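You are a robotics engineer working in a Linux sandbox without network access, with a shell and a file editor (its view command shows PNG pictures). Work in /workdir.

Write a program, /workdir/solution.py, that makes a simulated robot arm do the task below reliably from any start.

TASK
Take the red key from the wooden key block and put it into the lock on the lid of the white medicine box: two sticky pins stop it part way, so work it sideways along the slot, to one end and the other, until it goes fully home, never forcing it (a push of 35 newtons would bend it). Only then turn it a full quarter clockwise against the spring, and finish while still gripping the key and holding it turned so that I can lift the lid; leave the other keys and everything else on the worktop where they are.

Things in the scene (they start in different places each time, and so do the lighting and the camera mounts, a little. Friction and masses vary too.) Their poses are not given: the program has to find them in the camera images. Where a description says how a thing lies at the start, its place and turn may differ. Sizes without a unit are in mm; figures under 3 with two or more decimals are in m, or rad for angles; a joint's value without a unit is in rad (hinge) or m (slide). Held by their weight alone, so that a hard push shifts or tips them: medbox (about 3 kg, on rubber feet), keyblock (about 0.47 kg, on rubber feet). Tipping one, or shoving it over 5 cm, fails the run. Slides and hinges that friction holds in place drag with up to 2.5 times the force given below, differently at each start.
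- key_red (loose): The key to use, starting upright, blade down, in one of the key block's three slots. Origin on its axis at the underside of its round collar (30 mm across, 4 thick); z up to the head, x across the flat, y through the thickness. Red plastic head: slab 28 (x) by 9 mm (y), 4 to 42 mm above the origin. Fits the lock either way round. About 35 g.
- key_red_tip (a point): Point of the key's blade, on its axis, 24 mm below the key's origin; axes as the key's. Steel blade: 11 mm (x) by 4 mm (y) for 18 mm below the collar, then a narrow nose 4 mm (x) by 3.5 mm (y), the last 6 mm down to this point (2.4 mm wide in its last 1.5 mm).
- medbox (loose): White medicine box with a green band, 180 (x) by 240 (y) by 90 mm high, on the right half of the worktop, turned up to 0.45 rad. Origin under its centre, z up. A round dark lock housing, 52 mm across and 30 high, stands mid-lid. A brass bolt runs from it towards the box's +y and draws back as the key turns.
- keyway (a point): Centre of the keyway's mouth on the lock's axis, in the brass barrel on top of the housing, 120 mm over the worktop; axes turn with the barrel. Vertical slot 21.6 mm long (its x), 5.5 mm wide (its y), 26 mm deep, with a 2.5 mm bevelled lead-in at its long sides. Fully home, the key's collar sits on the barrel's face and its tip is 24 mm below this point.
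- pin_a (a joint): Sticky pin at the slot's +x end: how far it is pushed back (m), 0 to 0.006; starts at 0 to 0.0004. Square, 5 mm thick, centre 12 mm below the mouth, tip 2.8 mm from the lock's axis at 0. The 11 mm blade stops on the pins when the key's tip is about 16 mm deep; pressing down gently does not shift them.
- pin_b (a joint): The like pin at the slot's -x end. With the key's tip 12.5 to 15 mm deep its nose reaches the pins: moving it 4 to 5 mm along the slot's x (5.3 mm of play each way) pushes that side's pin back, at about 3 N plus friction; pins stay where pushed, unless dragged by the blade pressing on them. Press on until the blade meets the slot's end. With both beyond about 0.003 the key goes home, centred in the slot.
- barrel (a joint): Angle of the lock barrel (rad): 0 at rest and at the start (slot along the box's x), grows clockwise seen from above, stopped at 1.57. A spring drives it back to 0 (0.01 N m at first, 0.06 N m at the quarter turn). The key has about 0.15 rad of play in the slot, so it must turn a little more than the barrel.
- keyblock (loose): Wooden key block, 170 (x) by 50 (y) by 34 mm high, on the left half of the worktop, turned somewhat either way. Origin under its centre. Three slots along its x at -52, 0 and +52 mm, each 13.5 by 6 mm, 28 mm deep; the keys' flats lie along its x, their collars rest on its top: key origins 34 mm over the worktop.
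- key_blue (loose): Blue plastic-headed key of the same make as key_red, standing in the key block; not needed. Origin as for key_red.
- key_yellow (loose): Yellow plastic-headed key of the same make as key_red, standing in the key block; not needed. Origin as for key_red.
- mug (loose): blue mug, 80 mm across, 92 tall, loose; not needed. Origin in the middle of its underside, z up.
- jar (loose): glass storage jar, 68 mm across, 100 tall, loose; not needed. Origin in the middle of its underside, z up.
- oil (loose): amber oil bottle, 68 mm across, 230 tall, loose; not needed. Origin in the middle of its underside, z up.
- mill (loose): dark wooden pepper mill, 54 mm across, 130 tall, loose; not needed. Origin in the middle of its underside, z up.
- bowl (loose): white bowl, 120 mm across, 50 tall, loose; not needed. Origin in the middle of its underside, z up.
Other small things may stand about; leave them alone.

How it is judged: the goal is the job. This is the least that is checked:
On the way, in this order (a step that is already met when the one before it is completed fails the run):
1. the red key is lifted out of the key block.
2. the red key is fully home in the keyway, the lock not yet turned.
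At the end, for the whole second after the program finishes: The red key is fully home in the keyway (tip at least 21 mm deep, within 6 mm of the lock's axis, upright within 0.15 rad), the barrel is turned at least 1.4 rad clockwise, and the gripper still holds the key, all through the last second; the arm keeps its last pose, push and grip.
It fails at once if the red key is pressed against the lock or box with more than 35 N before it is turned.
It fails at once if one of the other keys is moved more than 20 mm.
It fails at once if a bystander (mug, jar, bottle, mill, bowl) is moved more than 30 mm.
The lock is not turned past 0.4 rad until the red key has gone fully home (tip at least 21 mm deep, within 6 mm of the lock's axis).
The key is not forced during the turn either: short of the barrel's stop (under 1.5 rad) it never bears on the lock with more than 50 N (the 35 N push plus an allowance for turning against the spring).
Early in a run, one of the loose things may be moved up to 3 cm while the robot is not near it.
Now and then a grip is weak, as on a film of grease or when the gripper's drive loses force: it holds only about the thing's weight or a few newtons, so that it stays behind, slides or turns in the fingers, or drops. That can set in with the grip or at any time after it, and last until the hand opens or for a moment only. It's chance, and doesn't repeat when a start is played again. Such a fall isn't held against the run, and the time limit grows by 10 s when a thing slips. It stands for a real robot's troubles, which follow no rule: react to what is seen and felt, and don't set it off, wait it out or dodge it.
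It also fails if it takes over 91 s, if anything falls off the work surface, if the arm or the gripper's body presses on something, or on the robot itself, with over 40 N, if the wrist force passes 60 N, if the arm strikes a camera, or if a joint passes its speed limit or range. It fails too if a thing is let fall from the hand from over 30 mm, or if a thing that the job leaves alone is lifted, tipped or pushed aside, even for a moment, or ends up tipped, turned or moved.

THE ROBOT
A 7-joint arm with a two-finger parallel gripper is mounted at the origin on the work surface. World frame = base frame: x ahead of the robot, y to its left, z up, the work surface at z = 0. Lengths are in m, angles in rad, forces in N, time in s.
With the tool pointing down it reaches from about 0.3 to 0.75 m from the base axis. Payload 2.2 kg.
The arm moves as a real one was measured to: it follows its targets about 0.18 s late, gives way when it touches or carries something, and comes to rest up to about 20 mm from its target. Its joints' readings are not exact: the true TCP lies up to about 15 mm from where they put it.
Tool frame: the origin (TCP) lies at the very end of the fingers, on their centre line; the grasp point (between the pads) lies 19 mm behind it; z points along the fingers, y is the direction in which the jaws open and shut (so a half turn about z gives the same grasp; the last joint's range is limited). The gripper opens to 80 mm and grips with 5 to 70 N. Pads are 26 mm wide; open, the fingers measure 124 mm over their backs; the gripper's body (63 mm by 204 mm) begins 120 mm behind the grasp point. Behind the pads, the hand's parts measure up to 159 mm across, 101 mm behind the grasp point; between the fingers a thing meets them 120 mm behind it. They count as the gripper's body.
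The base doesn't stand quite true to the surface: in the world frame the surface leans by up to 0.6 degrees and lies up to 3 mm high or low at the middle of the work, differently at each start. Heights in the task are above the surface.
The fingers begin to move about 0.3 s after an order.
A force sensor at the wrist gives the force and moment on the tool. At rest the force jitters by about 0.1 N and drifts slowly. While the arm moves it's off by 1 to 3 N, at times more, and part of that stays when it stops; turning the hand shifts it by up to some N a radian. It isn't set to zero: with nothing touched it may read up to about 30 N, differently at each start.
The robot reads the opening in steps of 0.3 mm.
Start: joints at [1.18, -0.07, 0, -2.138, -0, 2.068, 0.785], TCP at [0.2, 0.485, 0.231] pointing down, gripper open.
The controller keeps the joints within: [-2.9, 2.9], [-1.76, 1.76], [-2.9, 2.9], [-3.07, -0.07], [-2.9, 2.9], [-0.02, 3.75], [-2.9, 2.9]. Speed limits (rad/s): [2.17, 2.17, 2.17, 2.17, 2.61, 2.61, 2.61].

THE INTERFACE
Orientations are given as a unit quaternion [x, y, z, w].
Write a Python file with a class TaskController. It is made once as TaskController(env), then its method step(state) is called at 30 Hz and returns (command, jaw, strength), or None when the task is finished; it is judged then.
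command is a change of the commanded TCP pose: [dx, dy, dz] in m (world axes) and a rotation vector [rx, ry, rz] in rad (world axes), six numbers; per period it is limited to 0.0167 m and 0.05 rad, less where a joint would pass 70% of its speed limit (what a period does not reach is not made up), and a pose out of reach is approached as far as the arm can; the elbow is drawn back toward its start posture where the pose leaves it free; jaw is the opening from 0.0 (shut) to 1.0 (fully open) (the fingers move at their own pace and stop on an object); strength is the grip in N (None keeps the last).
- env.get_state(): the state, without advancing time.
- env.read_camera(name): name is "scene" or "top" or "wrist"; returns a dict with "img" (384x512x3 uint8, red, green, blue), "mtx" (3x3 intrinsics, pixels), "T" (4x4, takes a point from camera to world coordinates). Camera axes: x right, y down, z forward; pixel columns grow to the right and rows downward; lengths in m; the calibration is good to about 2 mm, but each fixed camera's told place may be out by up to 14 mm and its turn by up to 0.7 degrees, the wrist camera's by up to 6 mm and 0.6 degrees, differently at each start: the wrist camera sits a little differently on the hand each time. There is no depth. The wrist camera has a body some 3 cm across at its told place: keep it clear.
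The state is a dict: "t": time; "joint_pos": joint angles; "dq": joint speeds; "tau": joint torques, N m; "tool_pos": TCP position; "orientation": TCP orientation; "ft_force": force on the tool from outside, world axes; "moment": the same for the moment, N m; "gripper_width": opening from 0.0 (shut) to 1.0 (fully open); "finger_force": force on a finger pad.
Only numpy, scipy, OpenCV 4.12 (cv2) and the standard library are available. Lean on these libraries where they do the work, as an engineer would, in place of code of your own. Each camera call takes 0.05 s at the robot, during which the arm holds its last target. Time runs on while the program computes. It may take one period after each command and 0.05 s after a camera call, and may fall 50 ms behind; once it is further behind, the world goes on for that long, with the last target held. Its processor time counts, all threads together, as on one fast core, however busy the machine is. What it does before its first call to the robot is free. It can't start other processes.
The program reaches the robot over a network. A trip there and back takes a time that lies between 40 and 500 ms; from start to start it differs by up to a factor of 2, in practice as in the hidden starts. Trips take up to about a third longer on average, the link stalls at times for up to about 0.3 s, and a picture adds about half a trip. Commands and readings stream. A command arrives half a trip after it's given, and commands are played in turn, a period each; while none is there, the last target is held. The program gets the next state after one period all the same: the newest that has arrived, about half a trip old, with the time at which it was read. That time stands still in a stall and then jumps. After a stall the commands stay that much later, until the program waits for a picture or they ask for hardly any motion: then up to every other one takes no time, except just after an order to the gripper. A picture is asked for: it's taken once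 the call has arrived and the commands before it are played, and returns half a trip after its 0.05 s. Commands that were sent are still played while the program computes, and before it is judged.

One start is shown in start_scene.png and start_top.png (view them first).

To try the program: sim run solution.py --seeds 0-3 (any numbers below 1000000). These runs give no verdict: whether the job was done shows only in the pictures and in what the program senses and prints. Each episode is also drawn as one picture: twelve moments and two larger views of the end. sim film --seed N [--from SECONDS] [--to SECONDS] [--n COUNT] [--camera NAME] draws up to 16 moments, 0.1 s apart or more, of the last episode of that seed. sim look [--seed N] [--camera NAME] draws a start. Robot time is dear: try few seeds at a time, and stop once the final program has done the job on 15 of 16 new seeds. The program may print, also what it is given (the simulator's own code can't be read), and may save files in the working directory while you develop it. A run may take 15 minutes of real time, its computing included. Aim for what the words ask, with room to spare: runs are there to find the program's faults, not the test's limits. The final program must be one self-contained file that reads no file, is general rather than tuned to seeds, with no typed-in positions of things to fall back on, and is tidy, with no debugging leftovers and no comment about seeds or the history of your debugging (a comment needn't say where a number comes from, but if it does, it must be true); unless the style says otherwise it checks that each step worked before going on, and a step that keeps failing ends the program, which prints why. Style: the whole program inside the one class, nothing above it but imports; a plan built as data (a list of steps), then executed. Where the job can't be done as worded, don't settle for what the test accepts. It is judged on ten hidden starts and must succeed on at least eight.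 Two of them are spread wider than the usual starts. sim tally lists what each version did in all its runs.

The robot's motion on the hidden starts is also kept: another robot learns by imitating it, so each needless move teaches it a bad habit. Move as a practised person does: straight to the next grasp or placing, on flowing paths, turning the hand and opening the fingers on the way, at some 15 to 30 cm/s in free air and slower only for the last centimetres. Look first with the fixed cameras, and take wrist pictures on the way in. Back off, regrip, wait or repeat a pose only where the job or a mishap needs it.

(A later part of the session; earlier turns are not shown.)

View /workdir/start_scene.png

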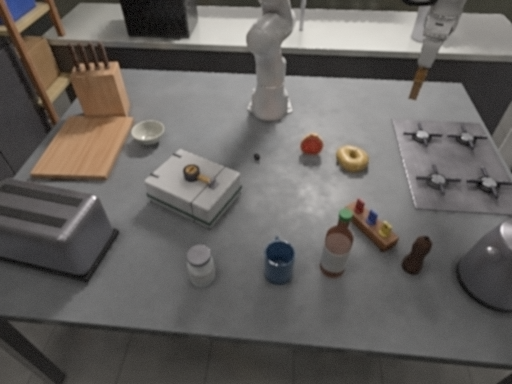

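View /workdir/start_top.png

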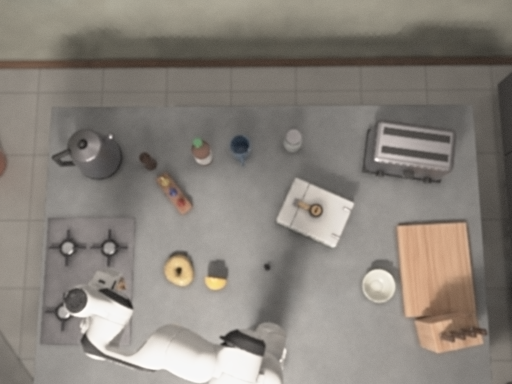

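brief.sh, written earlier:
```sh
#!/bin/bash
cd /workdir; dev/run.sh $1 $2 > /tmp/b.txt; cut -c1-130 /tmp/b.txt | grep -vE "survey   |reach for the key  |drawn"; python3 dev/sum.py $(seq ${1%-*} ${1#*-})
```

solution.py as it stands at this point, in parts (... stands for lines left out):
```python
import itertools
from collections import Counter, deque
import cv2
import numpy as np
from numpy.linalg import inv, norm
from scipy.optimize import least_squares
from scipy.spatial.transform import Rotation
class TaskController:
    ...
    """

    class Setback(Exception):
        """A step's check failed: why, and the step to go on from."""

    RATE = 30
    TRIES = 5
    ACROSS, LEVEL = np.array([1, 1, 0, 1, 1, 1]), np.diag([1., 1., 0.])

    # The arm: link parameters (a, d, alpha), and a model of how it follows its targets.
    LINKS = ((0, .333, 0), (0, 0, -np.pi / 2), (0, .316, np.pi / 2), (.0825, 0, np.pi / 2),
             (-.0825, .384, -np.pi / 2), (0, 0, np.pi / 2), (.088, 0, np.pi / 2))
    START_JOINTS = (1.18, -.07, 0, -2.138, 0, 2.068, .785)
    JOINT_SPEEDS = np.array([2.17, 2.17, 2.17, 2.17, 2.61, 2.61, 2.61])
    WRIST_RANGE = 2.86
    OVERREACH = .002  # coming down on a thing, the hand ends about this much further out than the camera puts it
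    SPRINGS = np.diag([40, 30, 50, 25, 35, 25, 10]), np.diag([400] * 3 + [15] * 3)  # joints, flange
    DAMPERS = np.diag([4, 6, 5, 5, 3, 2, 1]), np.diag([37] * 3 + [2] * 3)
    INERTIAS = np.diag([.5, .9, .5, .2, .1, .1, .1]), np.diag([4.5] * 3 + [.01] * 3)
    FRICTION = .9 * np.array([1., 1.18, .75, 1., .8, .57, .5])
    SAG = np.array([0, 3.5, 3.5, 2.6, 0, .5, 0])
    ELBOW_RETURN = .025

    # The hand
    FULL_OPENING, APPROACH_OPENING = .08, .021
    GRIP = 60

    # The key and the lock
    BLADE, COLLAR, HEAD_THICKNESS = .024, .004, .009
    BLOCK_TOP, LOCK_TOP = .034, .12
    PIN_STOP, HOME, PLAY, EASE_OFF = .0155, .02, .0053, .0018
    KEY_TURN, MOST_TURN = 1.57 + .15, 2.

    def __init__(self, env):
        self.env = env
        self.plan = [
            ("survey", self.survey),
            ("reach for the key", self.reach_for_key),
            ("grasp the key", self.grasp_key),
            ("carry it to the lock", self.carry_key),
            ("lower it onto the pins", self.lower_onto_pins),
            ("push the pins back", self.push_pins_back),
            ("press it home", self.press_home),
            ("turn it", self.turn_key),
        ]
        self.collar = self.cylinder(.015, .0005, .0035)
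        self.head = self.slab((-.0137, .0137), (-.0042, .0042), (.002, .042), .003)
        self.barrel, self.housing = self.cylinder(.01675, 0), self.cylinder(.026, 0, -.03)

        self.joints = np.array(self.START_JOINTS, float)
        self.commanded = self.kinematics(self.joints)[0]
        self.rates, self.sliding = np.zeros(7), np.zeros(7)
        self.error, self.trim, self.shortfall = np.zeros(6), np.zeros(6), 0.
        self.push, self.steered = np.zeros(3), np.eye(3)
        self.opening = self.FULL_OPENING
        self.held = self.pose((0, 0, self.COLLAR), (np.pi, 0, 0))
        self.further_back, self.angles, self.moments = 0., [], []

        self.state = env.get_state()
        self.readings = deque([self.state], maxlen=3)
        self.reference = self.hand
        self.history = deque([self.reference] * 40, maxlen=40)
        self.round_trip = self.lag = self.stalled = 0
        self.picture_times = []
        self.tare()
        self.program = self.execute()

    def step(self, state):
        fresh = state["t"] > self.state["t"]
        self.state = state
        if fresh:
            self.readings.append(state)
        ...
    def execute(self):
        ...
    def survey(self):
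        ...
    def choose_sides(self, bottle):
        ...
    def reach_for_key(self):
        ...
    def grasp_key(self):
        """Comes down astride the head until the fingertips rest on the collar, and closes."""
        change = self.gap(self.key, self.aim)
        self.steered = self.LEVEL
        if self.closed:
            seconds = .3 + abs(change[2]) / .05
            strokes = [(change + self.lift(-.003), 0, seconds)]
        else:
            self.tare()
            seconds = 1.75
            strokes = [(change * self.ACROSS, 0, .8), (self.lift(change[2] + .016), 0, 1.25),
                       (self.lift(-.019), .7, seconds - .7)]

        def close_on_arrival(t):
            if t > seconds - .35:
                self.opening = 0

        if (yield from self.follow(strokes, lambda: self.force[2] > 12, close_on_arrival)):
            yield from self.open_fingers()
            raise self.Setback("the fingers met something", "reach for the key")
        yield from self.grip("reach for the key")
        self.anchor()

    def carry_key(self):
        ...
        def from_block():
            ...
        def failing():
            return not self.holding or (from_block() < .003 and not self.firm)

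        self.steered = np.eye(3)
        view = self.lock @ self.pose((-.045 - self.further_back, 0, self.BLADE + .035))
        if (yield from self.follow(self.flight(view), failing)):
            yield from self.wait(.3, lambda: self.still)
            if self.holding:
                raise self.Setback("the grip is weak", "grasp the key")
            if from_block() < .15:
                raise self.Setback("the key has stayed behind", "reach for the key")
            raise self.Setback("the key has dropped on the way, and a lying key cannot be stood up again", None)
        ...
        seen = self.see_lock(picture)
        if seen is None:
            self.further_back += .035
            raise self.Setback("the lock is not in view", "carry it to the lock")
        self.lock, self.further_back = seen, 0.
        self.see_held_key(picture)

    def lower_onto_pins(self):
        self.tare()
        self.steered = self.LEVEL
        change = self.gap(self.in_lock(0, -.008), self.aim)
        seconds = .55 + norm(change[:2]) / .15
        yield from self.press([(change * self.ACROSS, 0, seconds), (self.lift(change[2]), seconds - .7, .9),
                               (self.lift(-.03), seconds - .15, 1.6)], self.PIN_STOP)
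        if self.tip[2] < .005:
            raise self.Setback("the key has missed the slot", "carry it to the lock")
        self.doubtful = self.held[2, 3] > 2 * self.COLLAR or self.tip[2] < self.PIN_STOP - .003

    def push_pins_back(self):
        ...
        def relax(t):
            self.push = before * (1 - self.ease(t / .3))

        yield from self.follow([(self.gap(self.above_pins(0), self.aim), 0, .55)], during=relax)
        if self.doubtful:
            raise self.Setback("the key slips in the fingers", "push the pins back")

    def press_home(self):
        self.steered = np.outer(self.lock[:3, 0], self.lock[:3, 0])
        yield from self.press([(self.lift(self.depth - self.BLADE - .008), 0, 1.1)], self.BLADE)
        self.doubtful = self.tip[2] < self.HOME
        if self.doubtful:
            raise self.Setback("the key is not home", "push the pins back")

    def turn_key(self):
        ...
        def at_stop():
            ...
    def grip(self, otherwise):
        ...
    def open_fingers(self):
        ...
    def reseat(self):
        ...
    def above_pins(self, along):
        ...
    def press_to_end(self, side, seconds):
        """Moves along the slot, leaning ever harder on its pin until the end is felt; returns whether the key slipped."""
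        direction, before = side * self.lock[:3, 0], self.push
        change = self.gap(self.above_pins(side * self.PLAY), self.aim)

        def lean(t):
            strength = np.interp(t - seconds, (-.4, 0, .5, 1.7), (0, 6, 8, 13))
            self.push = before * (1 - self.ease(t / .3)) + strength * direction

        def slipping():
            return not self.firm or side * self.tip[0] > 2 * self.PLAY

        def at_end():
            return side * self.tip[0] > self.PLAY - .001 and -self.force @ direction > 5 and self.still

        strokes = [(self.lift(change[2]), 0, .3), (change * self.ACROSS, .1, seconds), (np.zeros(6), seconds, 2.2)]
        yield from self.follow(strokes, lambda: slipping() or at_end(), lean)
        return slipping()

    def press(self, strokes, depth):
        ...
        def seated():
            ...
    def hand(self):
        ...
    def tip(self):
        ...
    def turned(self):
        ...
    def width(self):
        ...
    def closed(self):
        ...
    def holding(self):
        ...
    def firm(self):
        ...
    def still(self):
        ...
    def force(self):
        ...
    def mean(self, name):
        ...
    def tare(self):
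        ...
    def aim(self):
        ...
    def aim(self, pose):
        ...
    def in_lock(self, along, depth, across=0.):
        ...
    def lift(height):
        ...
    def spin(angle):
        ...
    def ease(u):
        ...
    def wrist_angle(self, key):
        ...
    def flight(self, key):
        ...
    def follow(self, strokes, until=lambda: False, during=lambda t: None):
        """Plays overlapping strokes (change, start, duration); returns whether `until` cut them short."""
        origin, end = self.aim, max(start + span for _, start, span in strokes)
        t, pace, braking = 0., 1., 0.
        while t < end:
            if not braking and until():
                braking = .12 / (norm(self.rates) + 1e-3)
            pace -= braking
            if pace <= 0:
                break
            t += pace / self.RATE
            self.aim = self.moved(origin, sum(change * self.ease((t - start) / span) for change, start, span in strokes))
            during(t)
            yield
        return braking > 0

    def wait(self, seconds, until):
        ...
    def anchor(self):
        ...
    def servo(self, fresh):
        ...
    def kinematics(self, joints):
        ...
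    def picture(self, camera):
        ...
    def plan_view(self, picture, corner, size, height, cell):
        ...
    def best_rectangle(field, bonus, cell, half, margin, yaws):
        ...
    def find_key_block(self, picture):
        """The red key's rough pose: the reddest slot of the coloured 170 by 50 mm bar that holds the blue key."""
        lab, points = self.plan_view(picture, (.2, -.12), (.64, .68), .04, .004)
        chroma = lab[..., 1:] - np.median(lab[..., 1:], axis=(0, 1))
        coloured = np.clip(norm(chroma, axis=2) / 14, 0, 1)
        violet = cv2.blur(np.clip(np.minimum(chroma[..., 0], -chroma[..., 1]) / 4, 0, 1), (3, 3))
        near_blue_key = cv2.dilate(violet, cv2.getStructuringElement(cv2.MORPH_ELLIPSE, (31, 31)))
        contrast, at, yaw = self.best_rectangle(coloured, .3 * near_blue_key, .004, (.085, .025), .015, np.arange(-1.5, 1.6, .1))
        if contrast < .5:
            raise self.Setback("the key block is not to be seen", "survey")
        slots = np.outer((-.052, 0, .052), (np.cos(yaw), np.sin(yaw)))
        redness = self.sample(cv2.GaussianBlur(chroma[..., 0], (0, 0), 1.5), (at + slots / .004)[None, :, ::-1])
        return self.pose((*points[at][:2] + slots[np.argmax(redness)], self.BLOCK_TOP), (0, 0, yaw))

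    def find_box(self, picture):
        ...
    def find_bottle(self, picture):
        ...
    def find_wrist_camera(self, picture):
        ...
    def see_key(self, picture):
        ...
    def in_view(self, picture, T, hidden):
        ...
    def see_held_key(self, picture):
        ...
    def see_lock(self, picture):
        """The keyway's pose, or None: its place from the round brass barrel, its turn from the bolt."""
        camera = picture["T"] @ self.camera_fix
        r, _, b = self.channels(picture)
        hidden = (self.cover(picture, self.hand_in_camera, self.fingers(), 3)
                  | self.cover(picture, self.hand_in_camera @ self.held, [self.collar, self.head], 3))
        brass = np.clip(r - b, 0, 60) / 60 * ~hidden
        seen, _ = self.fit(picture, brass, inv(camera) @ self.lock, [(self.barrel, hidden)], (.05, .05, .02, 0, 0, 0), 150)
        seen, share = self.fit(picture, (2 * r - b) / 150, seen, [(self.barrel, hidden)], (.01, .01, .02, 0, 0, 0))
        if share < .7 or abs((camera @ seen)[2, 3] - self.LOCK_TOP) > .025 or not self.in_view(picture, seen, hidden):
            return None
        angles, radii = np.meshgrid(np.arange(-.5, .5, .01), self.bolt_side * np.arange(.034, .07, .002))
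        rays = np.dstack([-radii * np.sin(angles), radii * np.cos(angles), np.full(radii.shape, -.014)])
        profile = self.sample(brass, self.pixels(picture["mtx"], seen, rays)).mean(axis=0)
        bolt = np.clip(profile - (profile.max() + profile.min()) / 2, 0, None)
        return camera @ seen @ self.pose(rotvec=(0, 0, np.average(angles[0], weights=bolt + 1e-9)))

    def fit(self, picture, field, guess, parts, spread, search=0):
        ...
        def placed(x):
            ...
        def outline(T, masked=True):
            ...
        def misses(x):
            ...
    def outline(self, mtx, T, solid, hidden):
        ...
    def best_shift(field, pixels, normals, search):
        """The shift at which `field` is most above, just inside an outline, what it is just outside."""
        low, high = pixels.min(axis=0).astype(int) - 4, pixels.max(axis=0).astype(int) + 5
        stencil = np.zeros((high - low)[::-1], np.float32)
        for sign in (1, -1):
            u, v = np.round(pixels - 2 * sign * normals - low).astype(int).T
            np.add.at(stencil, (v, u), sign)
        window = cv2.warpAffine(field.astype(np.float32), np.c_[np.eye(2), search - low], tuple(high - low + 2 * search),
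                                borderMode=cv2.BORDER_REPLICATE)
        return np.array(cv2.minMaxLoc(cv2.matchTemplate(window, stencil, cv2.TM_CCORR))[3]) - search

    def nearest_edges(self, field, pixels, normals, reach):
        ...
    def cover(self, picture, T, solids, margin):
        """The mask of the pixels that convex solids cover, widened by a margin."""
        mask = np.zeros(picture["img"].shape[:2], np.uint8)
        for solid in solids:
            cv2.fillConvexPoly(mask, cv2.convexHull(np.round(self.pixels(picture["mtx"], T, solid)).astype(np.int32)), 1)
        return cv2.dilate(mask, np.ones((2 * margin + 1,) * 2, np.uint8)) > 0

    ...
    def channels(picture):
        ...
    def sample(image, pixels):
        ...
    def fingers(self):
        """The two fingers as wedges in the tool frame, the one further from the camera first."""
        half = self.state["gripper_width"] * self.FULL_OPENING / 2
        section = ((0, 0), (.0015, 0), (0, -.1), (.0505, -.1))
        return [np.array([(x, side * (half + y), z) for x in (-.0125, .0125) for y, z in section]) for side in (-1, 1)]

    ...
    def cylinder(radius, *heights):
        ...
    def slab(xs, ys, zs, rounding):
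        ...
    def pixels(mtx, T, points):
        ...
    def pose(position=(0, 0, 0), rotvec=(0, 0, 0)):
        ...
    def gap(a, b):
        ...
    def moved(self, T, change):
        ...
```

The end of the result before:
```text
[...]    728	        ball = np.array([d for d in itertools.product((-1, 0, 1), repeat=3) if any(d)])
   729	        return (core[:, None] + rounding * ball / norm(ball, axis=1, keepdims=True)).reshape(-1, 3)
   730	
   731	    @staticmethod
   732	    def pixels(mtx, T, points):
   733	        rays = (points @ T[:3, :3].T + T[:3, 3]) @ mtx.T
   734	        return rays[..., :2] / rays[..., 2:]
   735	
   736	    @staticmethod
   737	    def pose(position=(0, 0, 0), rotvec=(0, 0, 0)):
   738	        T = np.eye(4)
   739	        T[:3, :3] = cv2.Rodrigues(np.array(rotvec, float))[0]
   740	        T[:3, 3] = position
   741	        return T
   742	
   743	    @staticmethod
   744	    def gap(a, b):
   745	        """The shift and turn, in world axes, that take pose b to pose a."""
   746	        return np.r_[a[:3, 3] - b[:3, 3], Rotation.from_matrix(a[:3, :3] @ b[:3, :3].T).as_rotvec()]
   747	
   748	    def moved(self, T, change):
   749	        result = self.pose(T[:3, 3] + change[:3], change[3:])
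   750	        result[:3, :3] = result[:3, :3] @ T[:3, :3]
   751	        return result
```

```bash
cd /workdir && cp solution.py dev/before_tidy.py && cat > /tmp/tidy.py <<'EOF'
s = open('solution.py').read()
def rep(a, b):
    global s
    assert s.count(a) == 1, (s.count(a), a)
    s = s.replace(a, b)

rep('''    ACROSS, LEVEL = np.array([1, 1, 0, 1, 1, 1]), np.diag([1., 1., 0.])
''', '''    ACROSS = np.array([1, 1, 0, 1, 1, 1])  # keeps all of a change of pose but its height
    LEVEL = np.diag([1., 1., 0.])  # keeps the level part of a vector
''')
rep('''    SAG = np.array([0, 3.5, 3.5, 2.6, 0, .5, 0])
''', '''    SAG = np.array([0, 3.5, 3.5, 2.6, 0, .5, 0])  # weight that each joint's drive leaves to its spring, N
''')
rep('''    BLADE, COLLAR, HEAD_THICKNESS = .024, .004, .009
''', '''    BLADE, COLLAR = .024, .004
''')
rep('''    PIN_STOP, HOME, PLAY, EASE_OFF = .0155, .02, .0053, .0018
    KEY_TURN, MOST_TURN = 1.57 + .15, 2.
''', '''    PIN_STOP, HOME = .0155, .02  # the tip's depth on the pins, and the depth that shows it has passed them
    PLAY, EASE_OFF = .0053, .0018  # the blade's room each way along the slot, and its height over the pins
    KEY_TURN, MOST_TURN = 1.57 + .15, 2.  # the key's turn at the barrel's stop, and the most that is ordered
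''')
rep('''        self.joints = np.array(self.START_JOINTS, float)
        self.commanded = self.kinematics(self.joints)[0]
        self.rates, self.sliding = np.zeros(7), np.zeros(7)
        self.error, self.trim, self.shortfall = np.zeros(6), np.zeros(6), 0.
        self.push, self.steered = np.zeros(3), np.eye(3)
        self.opening = self.FULL_OPENING
        self.held = self.pose((0, 0, self.COLLAR), (np.pi, 0, 0))
        self.further_back, self.angles, self.moments = 0., [], []

        self.state = env.get_state()
        self.readings = deque([self.state], maxlen=3)
        self.reference = self.hand
        self.history = deque([self.reference] * 40, maxlen=40)
        self.round_trip = self.lag = self.stalled = 0
        self.picture_times = []
        self.tare()
        self.program = self.execute()
''', '''        # What the steps find out
        self.key = self.lock = self.bolt_side = self.hand_in_camera = self.camera_fix = None
        self.held = self.pose((0, 0, self.COLLAR), (np.pi, 0, 0))  # the key in the tool frame
        self.doubtful = False  # whether the key may have slid in the fingers
        self.across = self.depth = None  # where the tip came to rest in the keyway
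        self.further_back = 0.  # how far to stand back after a look that missed
        self.angles, self.moments = [], []  # the record of the turn

        # What is felt, and how many periods it trails the commands
        self.state = env.get_state()
        self.readings = deque([self.state], maxlen=3)
        self.zero_force = self.mean("ft_force")
        self.round_trip = self.lag = self.stalled = 0
        self.picture_times = []

        # What the steps ask of the arm
        self.reference, self.push, self.opening = self.hand, np.zeros(3), self.FULL_OPENING
        self.steered = np.eye(3)  # keeps the directions in which position errors are corrected

        # The servo's memory
        self.joints = np.array(self.START_JOINTS, float)
        self.commanded = self.kinematics(self.joints)[0]
        self.history = deque([self.reference] * 40, maxlen=40)
        self.rates, self.sliding = np.zeros(7), np.zeros(7)
        self.error, self.trim, self.shortfall = np.zeros(6), np.zeros(6), 0.

        self.program = self.execute()
''')
rep('''"the key has dropped on the way, and a lying key cannot be stood up again"''',
    '''"the key has dropped on the way, and there is no step to pick up a lying key"''')
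rep('''        if self.closed:
            seconds = .3''', '''        if self.closed:  # a weak grip on the way up: the key is set back into its slot
            seconds = .3''')
rep('''    def lower_onto_pins(self):
''', '''    def lower_onto_pins(self):
        """Glides over the keyway and down into it until the blade rests on the pins."""
''')
rep('''    def press_home(self):
''', '''    def press_home(self):
        """Presses gently down until the collar sits on the barrel."""
''')
rep('''        """Moves along the slot, leaning ever harder on its pin until the end is felt; returns whether the key slipped."""''',
    '''        """Leans ever harder on a pin until the slot's end is felt; returns whether the key slipped."""''')
rep('''                braking = .12 / (norm(self.rates) + 1e-3)
''', '''                braking = .12 / (norm(self.rates) + 1e-3)  # the faster the joints, the longer they take to stop
''')
rep('''            self.aim = self.moved(origin, sum(change * self.ease((t - start) / span) for change, start, span in strokes))
''', '''            so_far = sum(change * self.ease((t - start) / span) for change, start, span in strokes)
            self.aim = self.moved(origin, so_far)
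''')
rep('''        contrast, at, yaw = self.best_rectangle(coloured, .3 * near_blue_key, .004, (.085, .025), .015, np.arange(-1.5, 1.6, .1))
''', '''        contrast, at, yaw = self.best_rectangle(coloured, .3 * near_blue_key, .004, (.085, .025), .015,
                                                np.arange(-1.5, 1.6, .1))
''')
rep('''        seen, _ = self.fit(picture, brass, inv(camera) @ self.lock, [(self.barrel, hidden)], (.05, .05, .02, 0, 0, 0), 150)
        seen, share = self.fit(picture, (2 * r - b) / 150, seen, [(self.barrel, hidden)], (.01, .01, .02, 0, 0, 0))
''', '''        parts = [(self.barrel, hidden)]
        seen, _ = self.fit(picture, brass, inv(camera) @ self.lock, parts, (.05, .05, .02, 0, 0, 0), 150)
        seen, share = self.fit(picture, (2 * r - b) / 150, seen, parts, (.01, .01, .02, 0, 0, 0))
''')
rep('''        window = cv2.warpAffine(field.astype(np.float32), np.c_[np.eye(2), search - low], tuple(high - low + 2 * search),
                                borderMode=cv2.BORDER_REPLICATE)
''', '''        window = cv2.warpAffine(field.astype(np.float32), np.c_[np.eye(2), search - low],
                                tuple(high - low + 2 * search), borderMode=cv2.BORDER_REPLICATE)
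''')
rep('''            cv2.fillConvexPoly(mask, cv2.convexHull(np.round(self.pixels(picture["mtx"], T, solid)).astype(np.int32)), 1)
''', '''            corners = np.round(self.pixels(picture["mtx"], T, solid)).astype(np.int32)
            cv2.fillConvexPoly(mask, cv2.convexHull(corners), 1)
''')
rep('''        half = self.state["gripper_width"] * self.FULL_OPENING / 2
''', '''        half = self.width / 2
''')
open('solution.py','w').write(s)
EOF
python3 /tmp/tidy.py && awk 'length>120{print FILENAME": "FNR": "length}' solution.py; python3 -m pyflakes solution.py 2>&1 | head; python3 -c "import ast;ast.parse(open('solution.py').read())"; cat dev/brief.sh; md5sum solution.py
```

```text
#!/bin/bash
cd /workdir; dev/run.sh $1 $2 > /tmp/b.txt; cut -c1-130 /tmp/b.txt | grep -vE "survey   |reach for the key  |drawn"; python3 dev/sum.py $(seq ${1%-*} ${1#*-})
0fd7602e5beee0d8718f727cfeb2faa2  solution.py
```

```bash
cd /workdir && sed -i 's/# weight that each joint.s drive leaves to its spring, N/# weight at the flange that each joint leaves to its spring, N/' solution.py && awk 'length>120{print FILENAME": "FNR": "length}' solution.py; md5sum solution.py; sim run solution.py --seeds 100-103
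```

```text
fe5d852fc63be9a1a9c462b843523f21  solution.py
seed 100: ran (20.14 s, 0.27 s of it while the program computed)
  peaks (forces smoothed over 0.04 s; joint_speed as a share of its limit): {'wrist_N': 8.29, 'joint_speed': 0.53}
  printed:
    The key is home, turned and held.
seed 101: ran (20.15 s, 0.23 s of it while the program computed)
  peaks (forces smoothed over 0.04 s; joint_speed as a share of its limit): {'wrist_N': 8.91, 'joint_speed': 0.55}
  printed:
    The key is home, turned and held.
seed 102: ran (18.22 s, 0.21 s of it while the program computed)
  peaks (forces smoothed over 0.04 s; joint_speed as a share of its limit): {'wrist_N': 6.94, 'joint_speed': 0.54}
  printed:
    The key is home, turned and held.
seed 103: ran (18.3 s, 0.2 s of it while the program computed)
  peaks (forces smoothed over 0.04 s; joint_speed as a share of its limit): {'wrist_N': 7.17, 'joint_speed': 0.52}
  printed:
    The key is home, turned and held.
seed 100 drawn, picture: /workdir/pics/film_85_100.png
seed 101 drawn, picture: /workdir/pics/film_85_101.png
seed 102 drawn, picture: /workdir/pics/film_85_102.png
seed 103 drawn, picture: /workdir/pics/film_85_103.png
4 run
```

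View /workdir/pics/film_85_100.png

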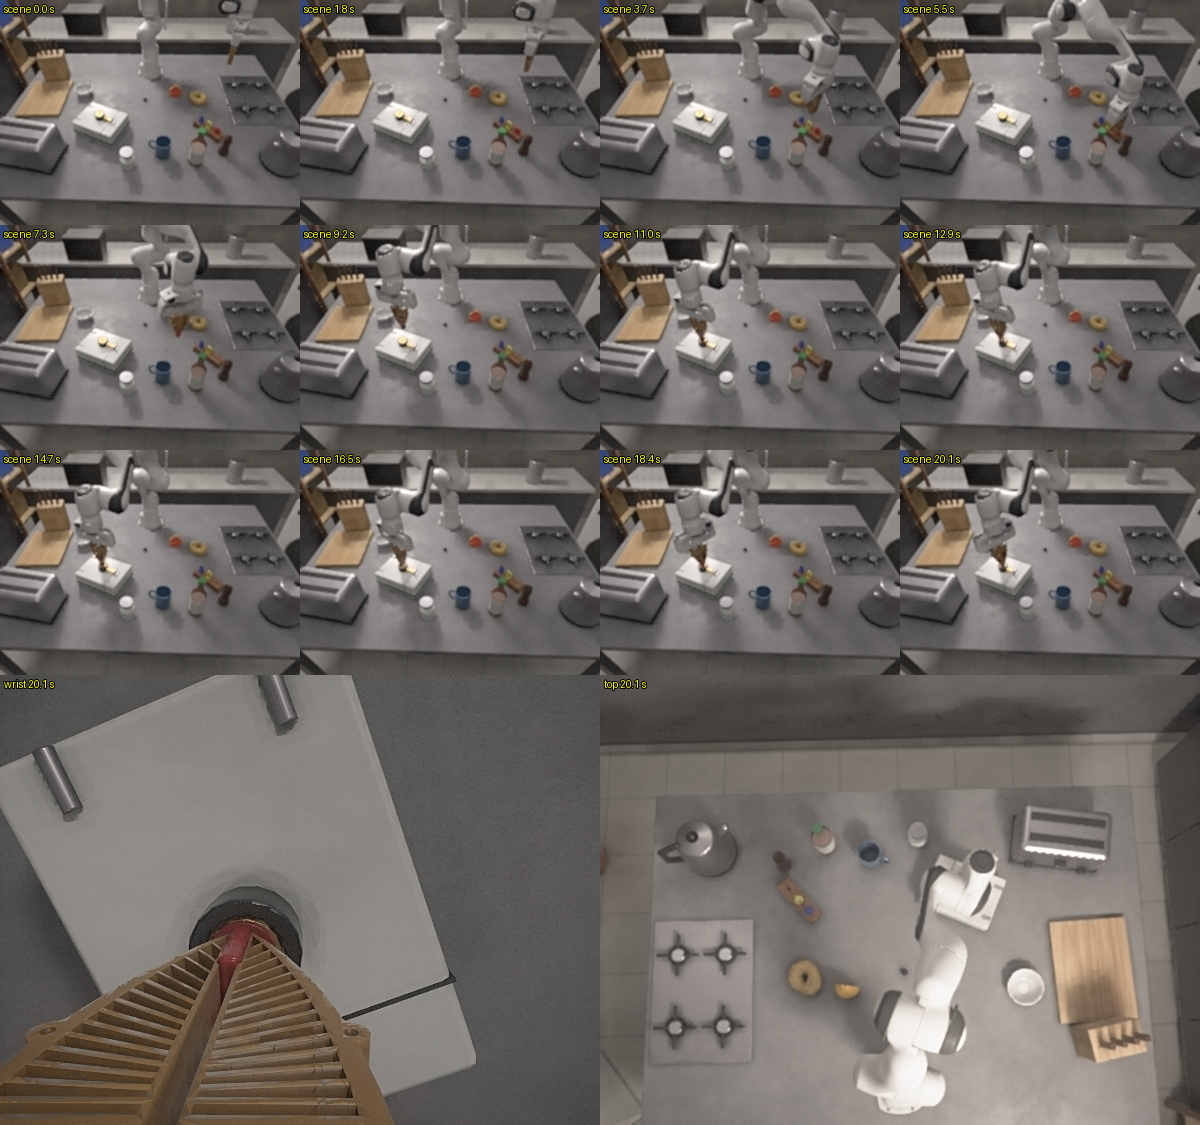

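```bash
cd /workdir && sim run solution.py --seeds 104-109 | grep -v drawn
```

```text
seed 104: ran (18.42 s, 0.22 s of it while the program computed)
  peaks (forces smoothed over 0.04 s; joint_speed as a share of its limit): {'wrist_N': 6.57, 'joint_speed': 0.54}
  printed:
    The key is home, turned and held.
seed 105: ran (19.97 s, 0.21 s of it while the program computed)
  peaks (forces smoothed over 0.04 s; joint_speed as a share of its limit): {'wrist_N': 9.26, 'joint_speed': 0.55}
  printed:
    The key is home, turned and held.
seed 106: ran (20.37 s, 0.21 s of it while the program computed)
  peaks (forces smoothed over 0.04 s; joint_speed as a share of its limit): {'wrist_N': 6.92, 'joint_speed': 0.53}
  printed:
    The key is home, turned and held.
seed 107: ran (19.7 s, 0.21 s of it while the program computed)
  peaks (forces smoothed over 0.04 s; joint_speed as a share of its limit): {'wrist_N': 6.31, 'joint_speed': 0.55}
  printed:
    Setback at 'carry it to the lock': the grip is weak; going on from 'grasp the key'.
    The key is home, turned and held.
seed 108: ran (18.79 s, 0.2 s of it while the program computed)
  peaks (forces smoothed over 0.04 s; joint_speed as a share of its limit): {'wrist_N': 7.98, 'joint_speed': 0.54}
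  printed:
    The key is home, turned and held.
seed 109: ran (19.22 s, 0.19 s of it while the program computed)
  peaks (forces smoothed over 0.04 s; joint_speed as a share of its limit): {'wrist_N': 7.62, 'joint_speed': 0.55}
  printed:
    The key is home, turned and held.
6 run
```

```bash
cd /workdir && sim run solution.py --seeds 110-115 | grep -v drawn; ls pics | grep -E "_1(0|1)[0-9].png"
```

```text
seed 110: ran (18.72 s, 0.25 s of it while the program computed)
  peaks (forces smoothed over 0.04 s; joint_speed as a share of its limit): {'wrist_N': 7.22, 'joint_speed': 0.52}
  printed:
    The key is home, turned and held.
seed 111: ran (22.35 s, 0.24 s of it while the program computed)
  peaks (forces smoothed over 0.04 s; joint_speed as a share of its limit): {'wrist_N': 8.42, 'joint_speed': 0.55}
  printed:
    The key is home, turned and held.
seed 112: ran (20.5 s, 0.2 s of it while the program computed)
  peaks (forces smoothed over 0.04 s; joint_speed as a share of its limit): {'wrist_N': 7.92, 'joint_speed': 0.66}
  printed:
    The key is home, turned and held.
seed 113: ran (19.0 s, 0.24 s of it while the program computed)
  peaks (forces smoothed over 0.04 s; joint_speed as a share of its limit): {'wrist_N': 7.38, 'joint_speed': 0.54}
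  printed:
    The key is home, turned and held.
seed 114: ran (19.16 s, 0.19 s of it while the program computed)
  peaks (forces smoothed over 0.04 s; joint_speed as a share of its limit): {'wrist_N': 7.55, 'joint_speed': 0.55}
  printed:
    The key is home, turned and held.
seed 115: ran (19.04 s, 0.21 s of it while the program computed)
  peaks (forces smoothed over 0.04 s; joint_speed as a share of its limit): {'wrist_N': 7.95, 'joint_speed': 0.53}
  printed:
    The key is home, turned and held.
6 run
film_85_100.png
film_85_101.png
film_85_102.png
film_85_103.png
film_91_104.png
film_91_105.png
film_91_106.png
film_91_107.png
film_91_108.png
film_91_109.png
film_97_110.png
film_97_111.png
film_97_112.png
film_97_113.png
film_97_114.png
film_97_115.png
```

```bash
cd /workdir && python3 - <<'EOF'
import cv2, glob, numpy as np
fs = sorted(glob.glob('pics/film_*_1[01][0-9].png'), key=lambda f: f[-7:])
W, T = [], []
for f in fs:
    im = cv2.imread(f)
    w = cv2.resize(im[675:, :600], (400, 300), interpolation=cv2.INTER_AREA); cv2.putText(w, f[-7:-4], (320, 25), 0, .8, (0,255,255), 2); W.append(w)
    a = im[50:200, 40:270]; b = im[500:650, 940:1170]
    t = cv2.resize(np.hstack([a, b]), None, fx=1.1, fy=1.1); cv2.putText(t, f[-7:-4], (5, 20), 0, .6, (0,255,255), 2); T.append(t)
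g = lambda L: np.vstack([np.hstack(L[i:i+4]) for i in range(0, 16, 4)])
cv2.imwrite('/tmp/ends.png', g(W)); cv2.imwrite('/tmp/scenes.png', g(T))
EOF
sim tally | tail -30; md5sum solution.py
```

View /tmp/ends.png

View /tmp/scenes.png

```text
versions 1-11: 70 runs
version 12, dev/logged.py: 1 runs, on seeds 30; peak wrist force 9 N, highest fall 0 mm, largest shift of a thing to be left alone 0 mm
version 13, dev/logged.py: 1 runs, on seeds 31; peak wrist force 10 N, highest fall 0 mm, largest shift of a thing to be left alone 0 mm
version 14, dev/logged.py: 1 runs, on seeds 32; peak wrist force 7 N, highest fall 0 mm, largest shift of a thing to be left alone 0 mm
version 15, dev/logged.py: 1 runs, on seeds 33; peak wrist force 13 N, highest fall 0 mm, largest shift of a thing to be left alone 0 mm
version 16, dev/logged.py: 1 runs, on seeds 34; peak wrist force 7 N, highest fall 0 mm, largest shift of a thing to be left alone 0 mm
version 17, dev/logged.py: 1 runs, on seeds 35; peak wrist force 7 N, highest fall 0 mm, largest shift of a thing to be left alone 0 mm
version 18, dev/logged.py: 1 runs, on seeds 36; peak wrist force 4 N, highest fall 109 mm, largest shift of a thing to be left alone 0 mm
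version 19, dev/logged.py: 1 runs, on seeds 37; peak wrist force 0 N, highest fall 0 mm, largest shift of a thing to be left alone 0 mm
version 20, dev/logged.py: 1 runs, on seeds 33; peak wrist force 8 N, highest fall 1 mm, largest shift of a thing to be left alone 0 mm
version 21, dev/logged.py: 1 runs, on seeds 35; peak wrist force 7 N, highest fall 0 mm, largest shift of a thing to be left alone 0 mm
version 22, dev/logged.py: 1 runs, on seeds 37; peak wrist force 7 N, highest fall 0 mm, largest shift of a thing to be left alone 0 mm
version 23, solution.py as it stands: 16 runs, on seeds 100-115; peak wrist force 9 N, highest fall 0 mm, largest shift of a thing to be left alone 0 mm
fe5d852fc63be9a1a9c462b843523f21  solution.py
```

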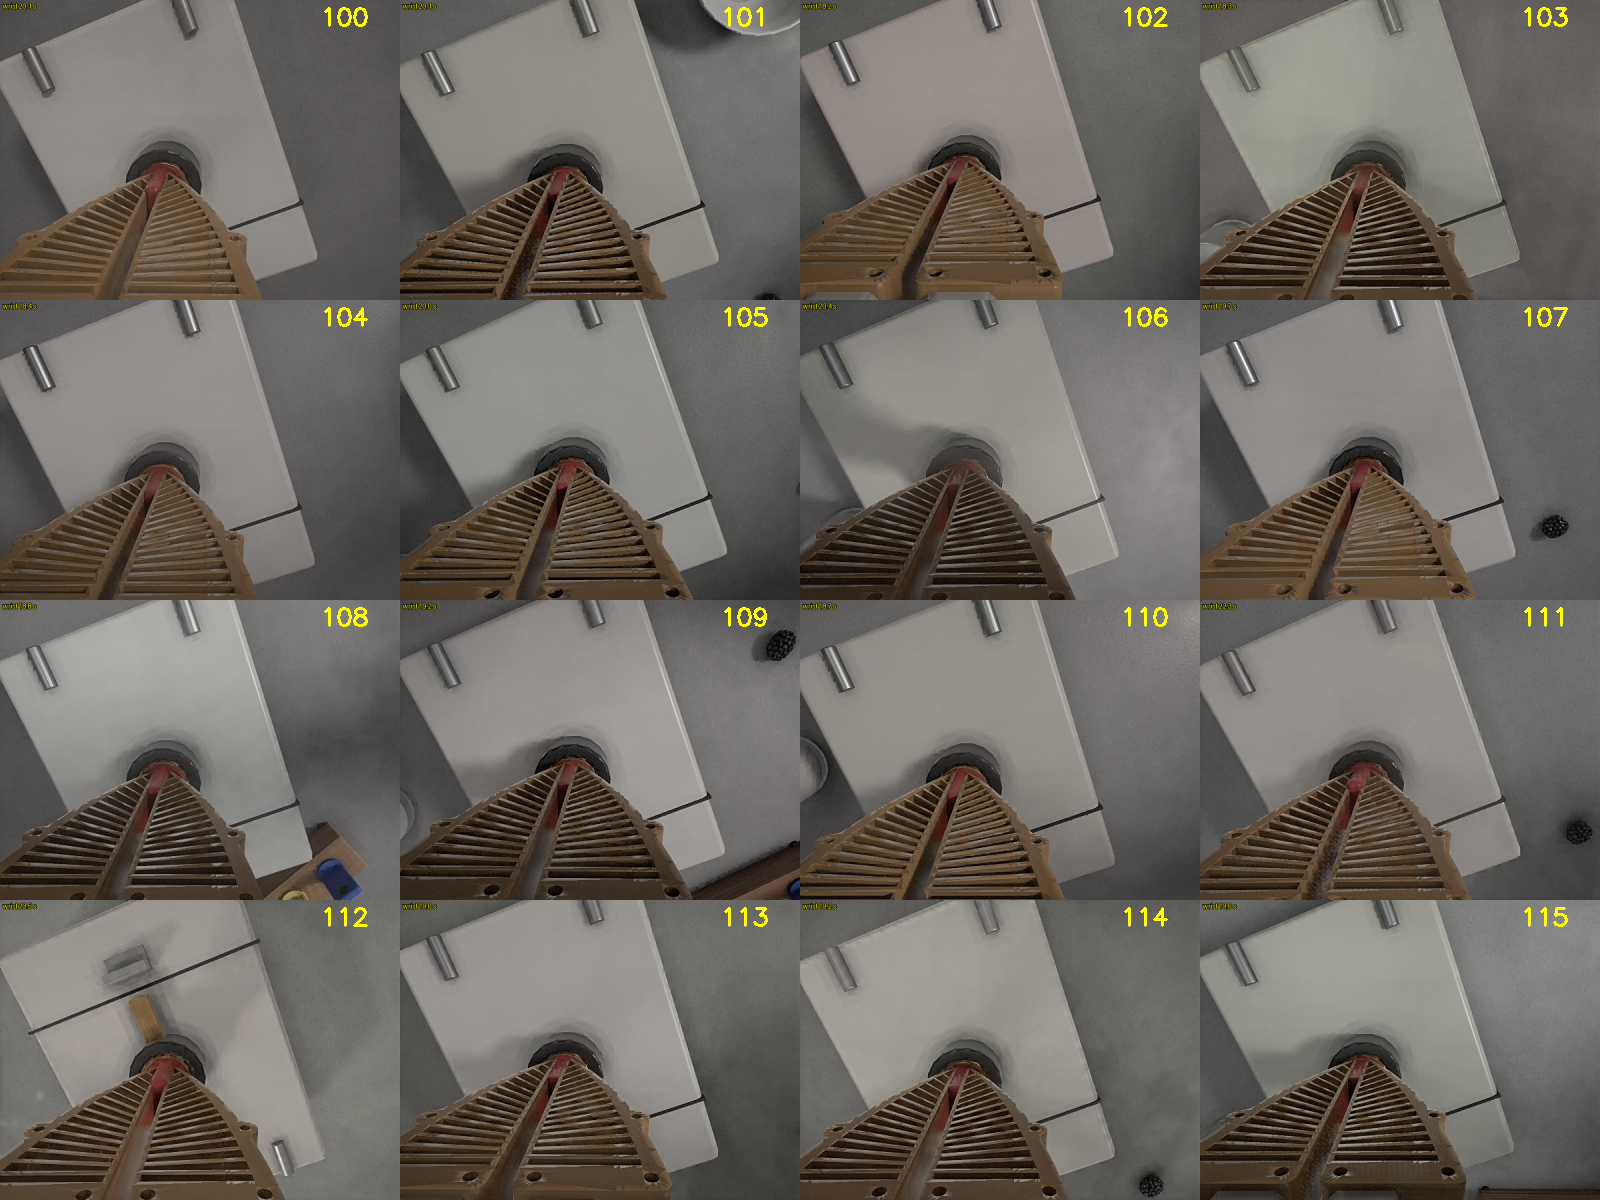

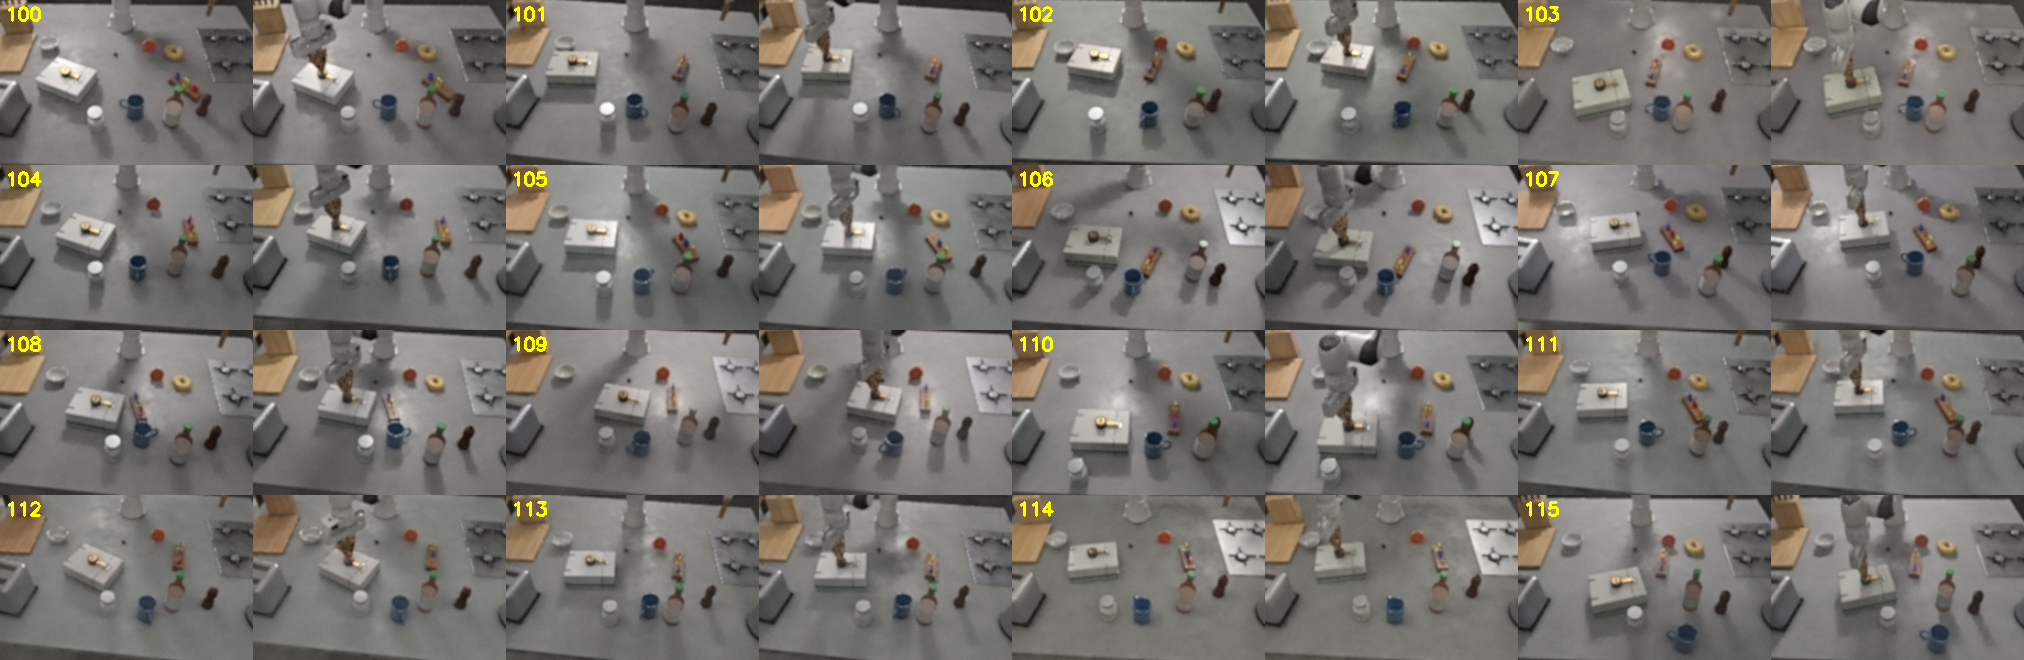

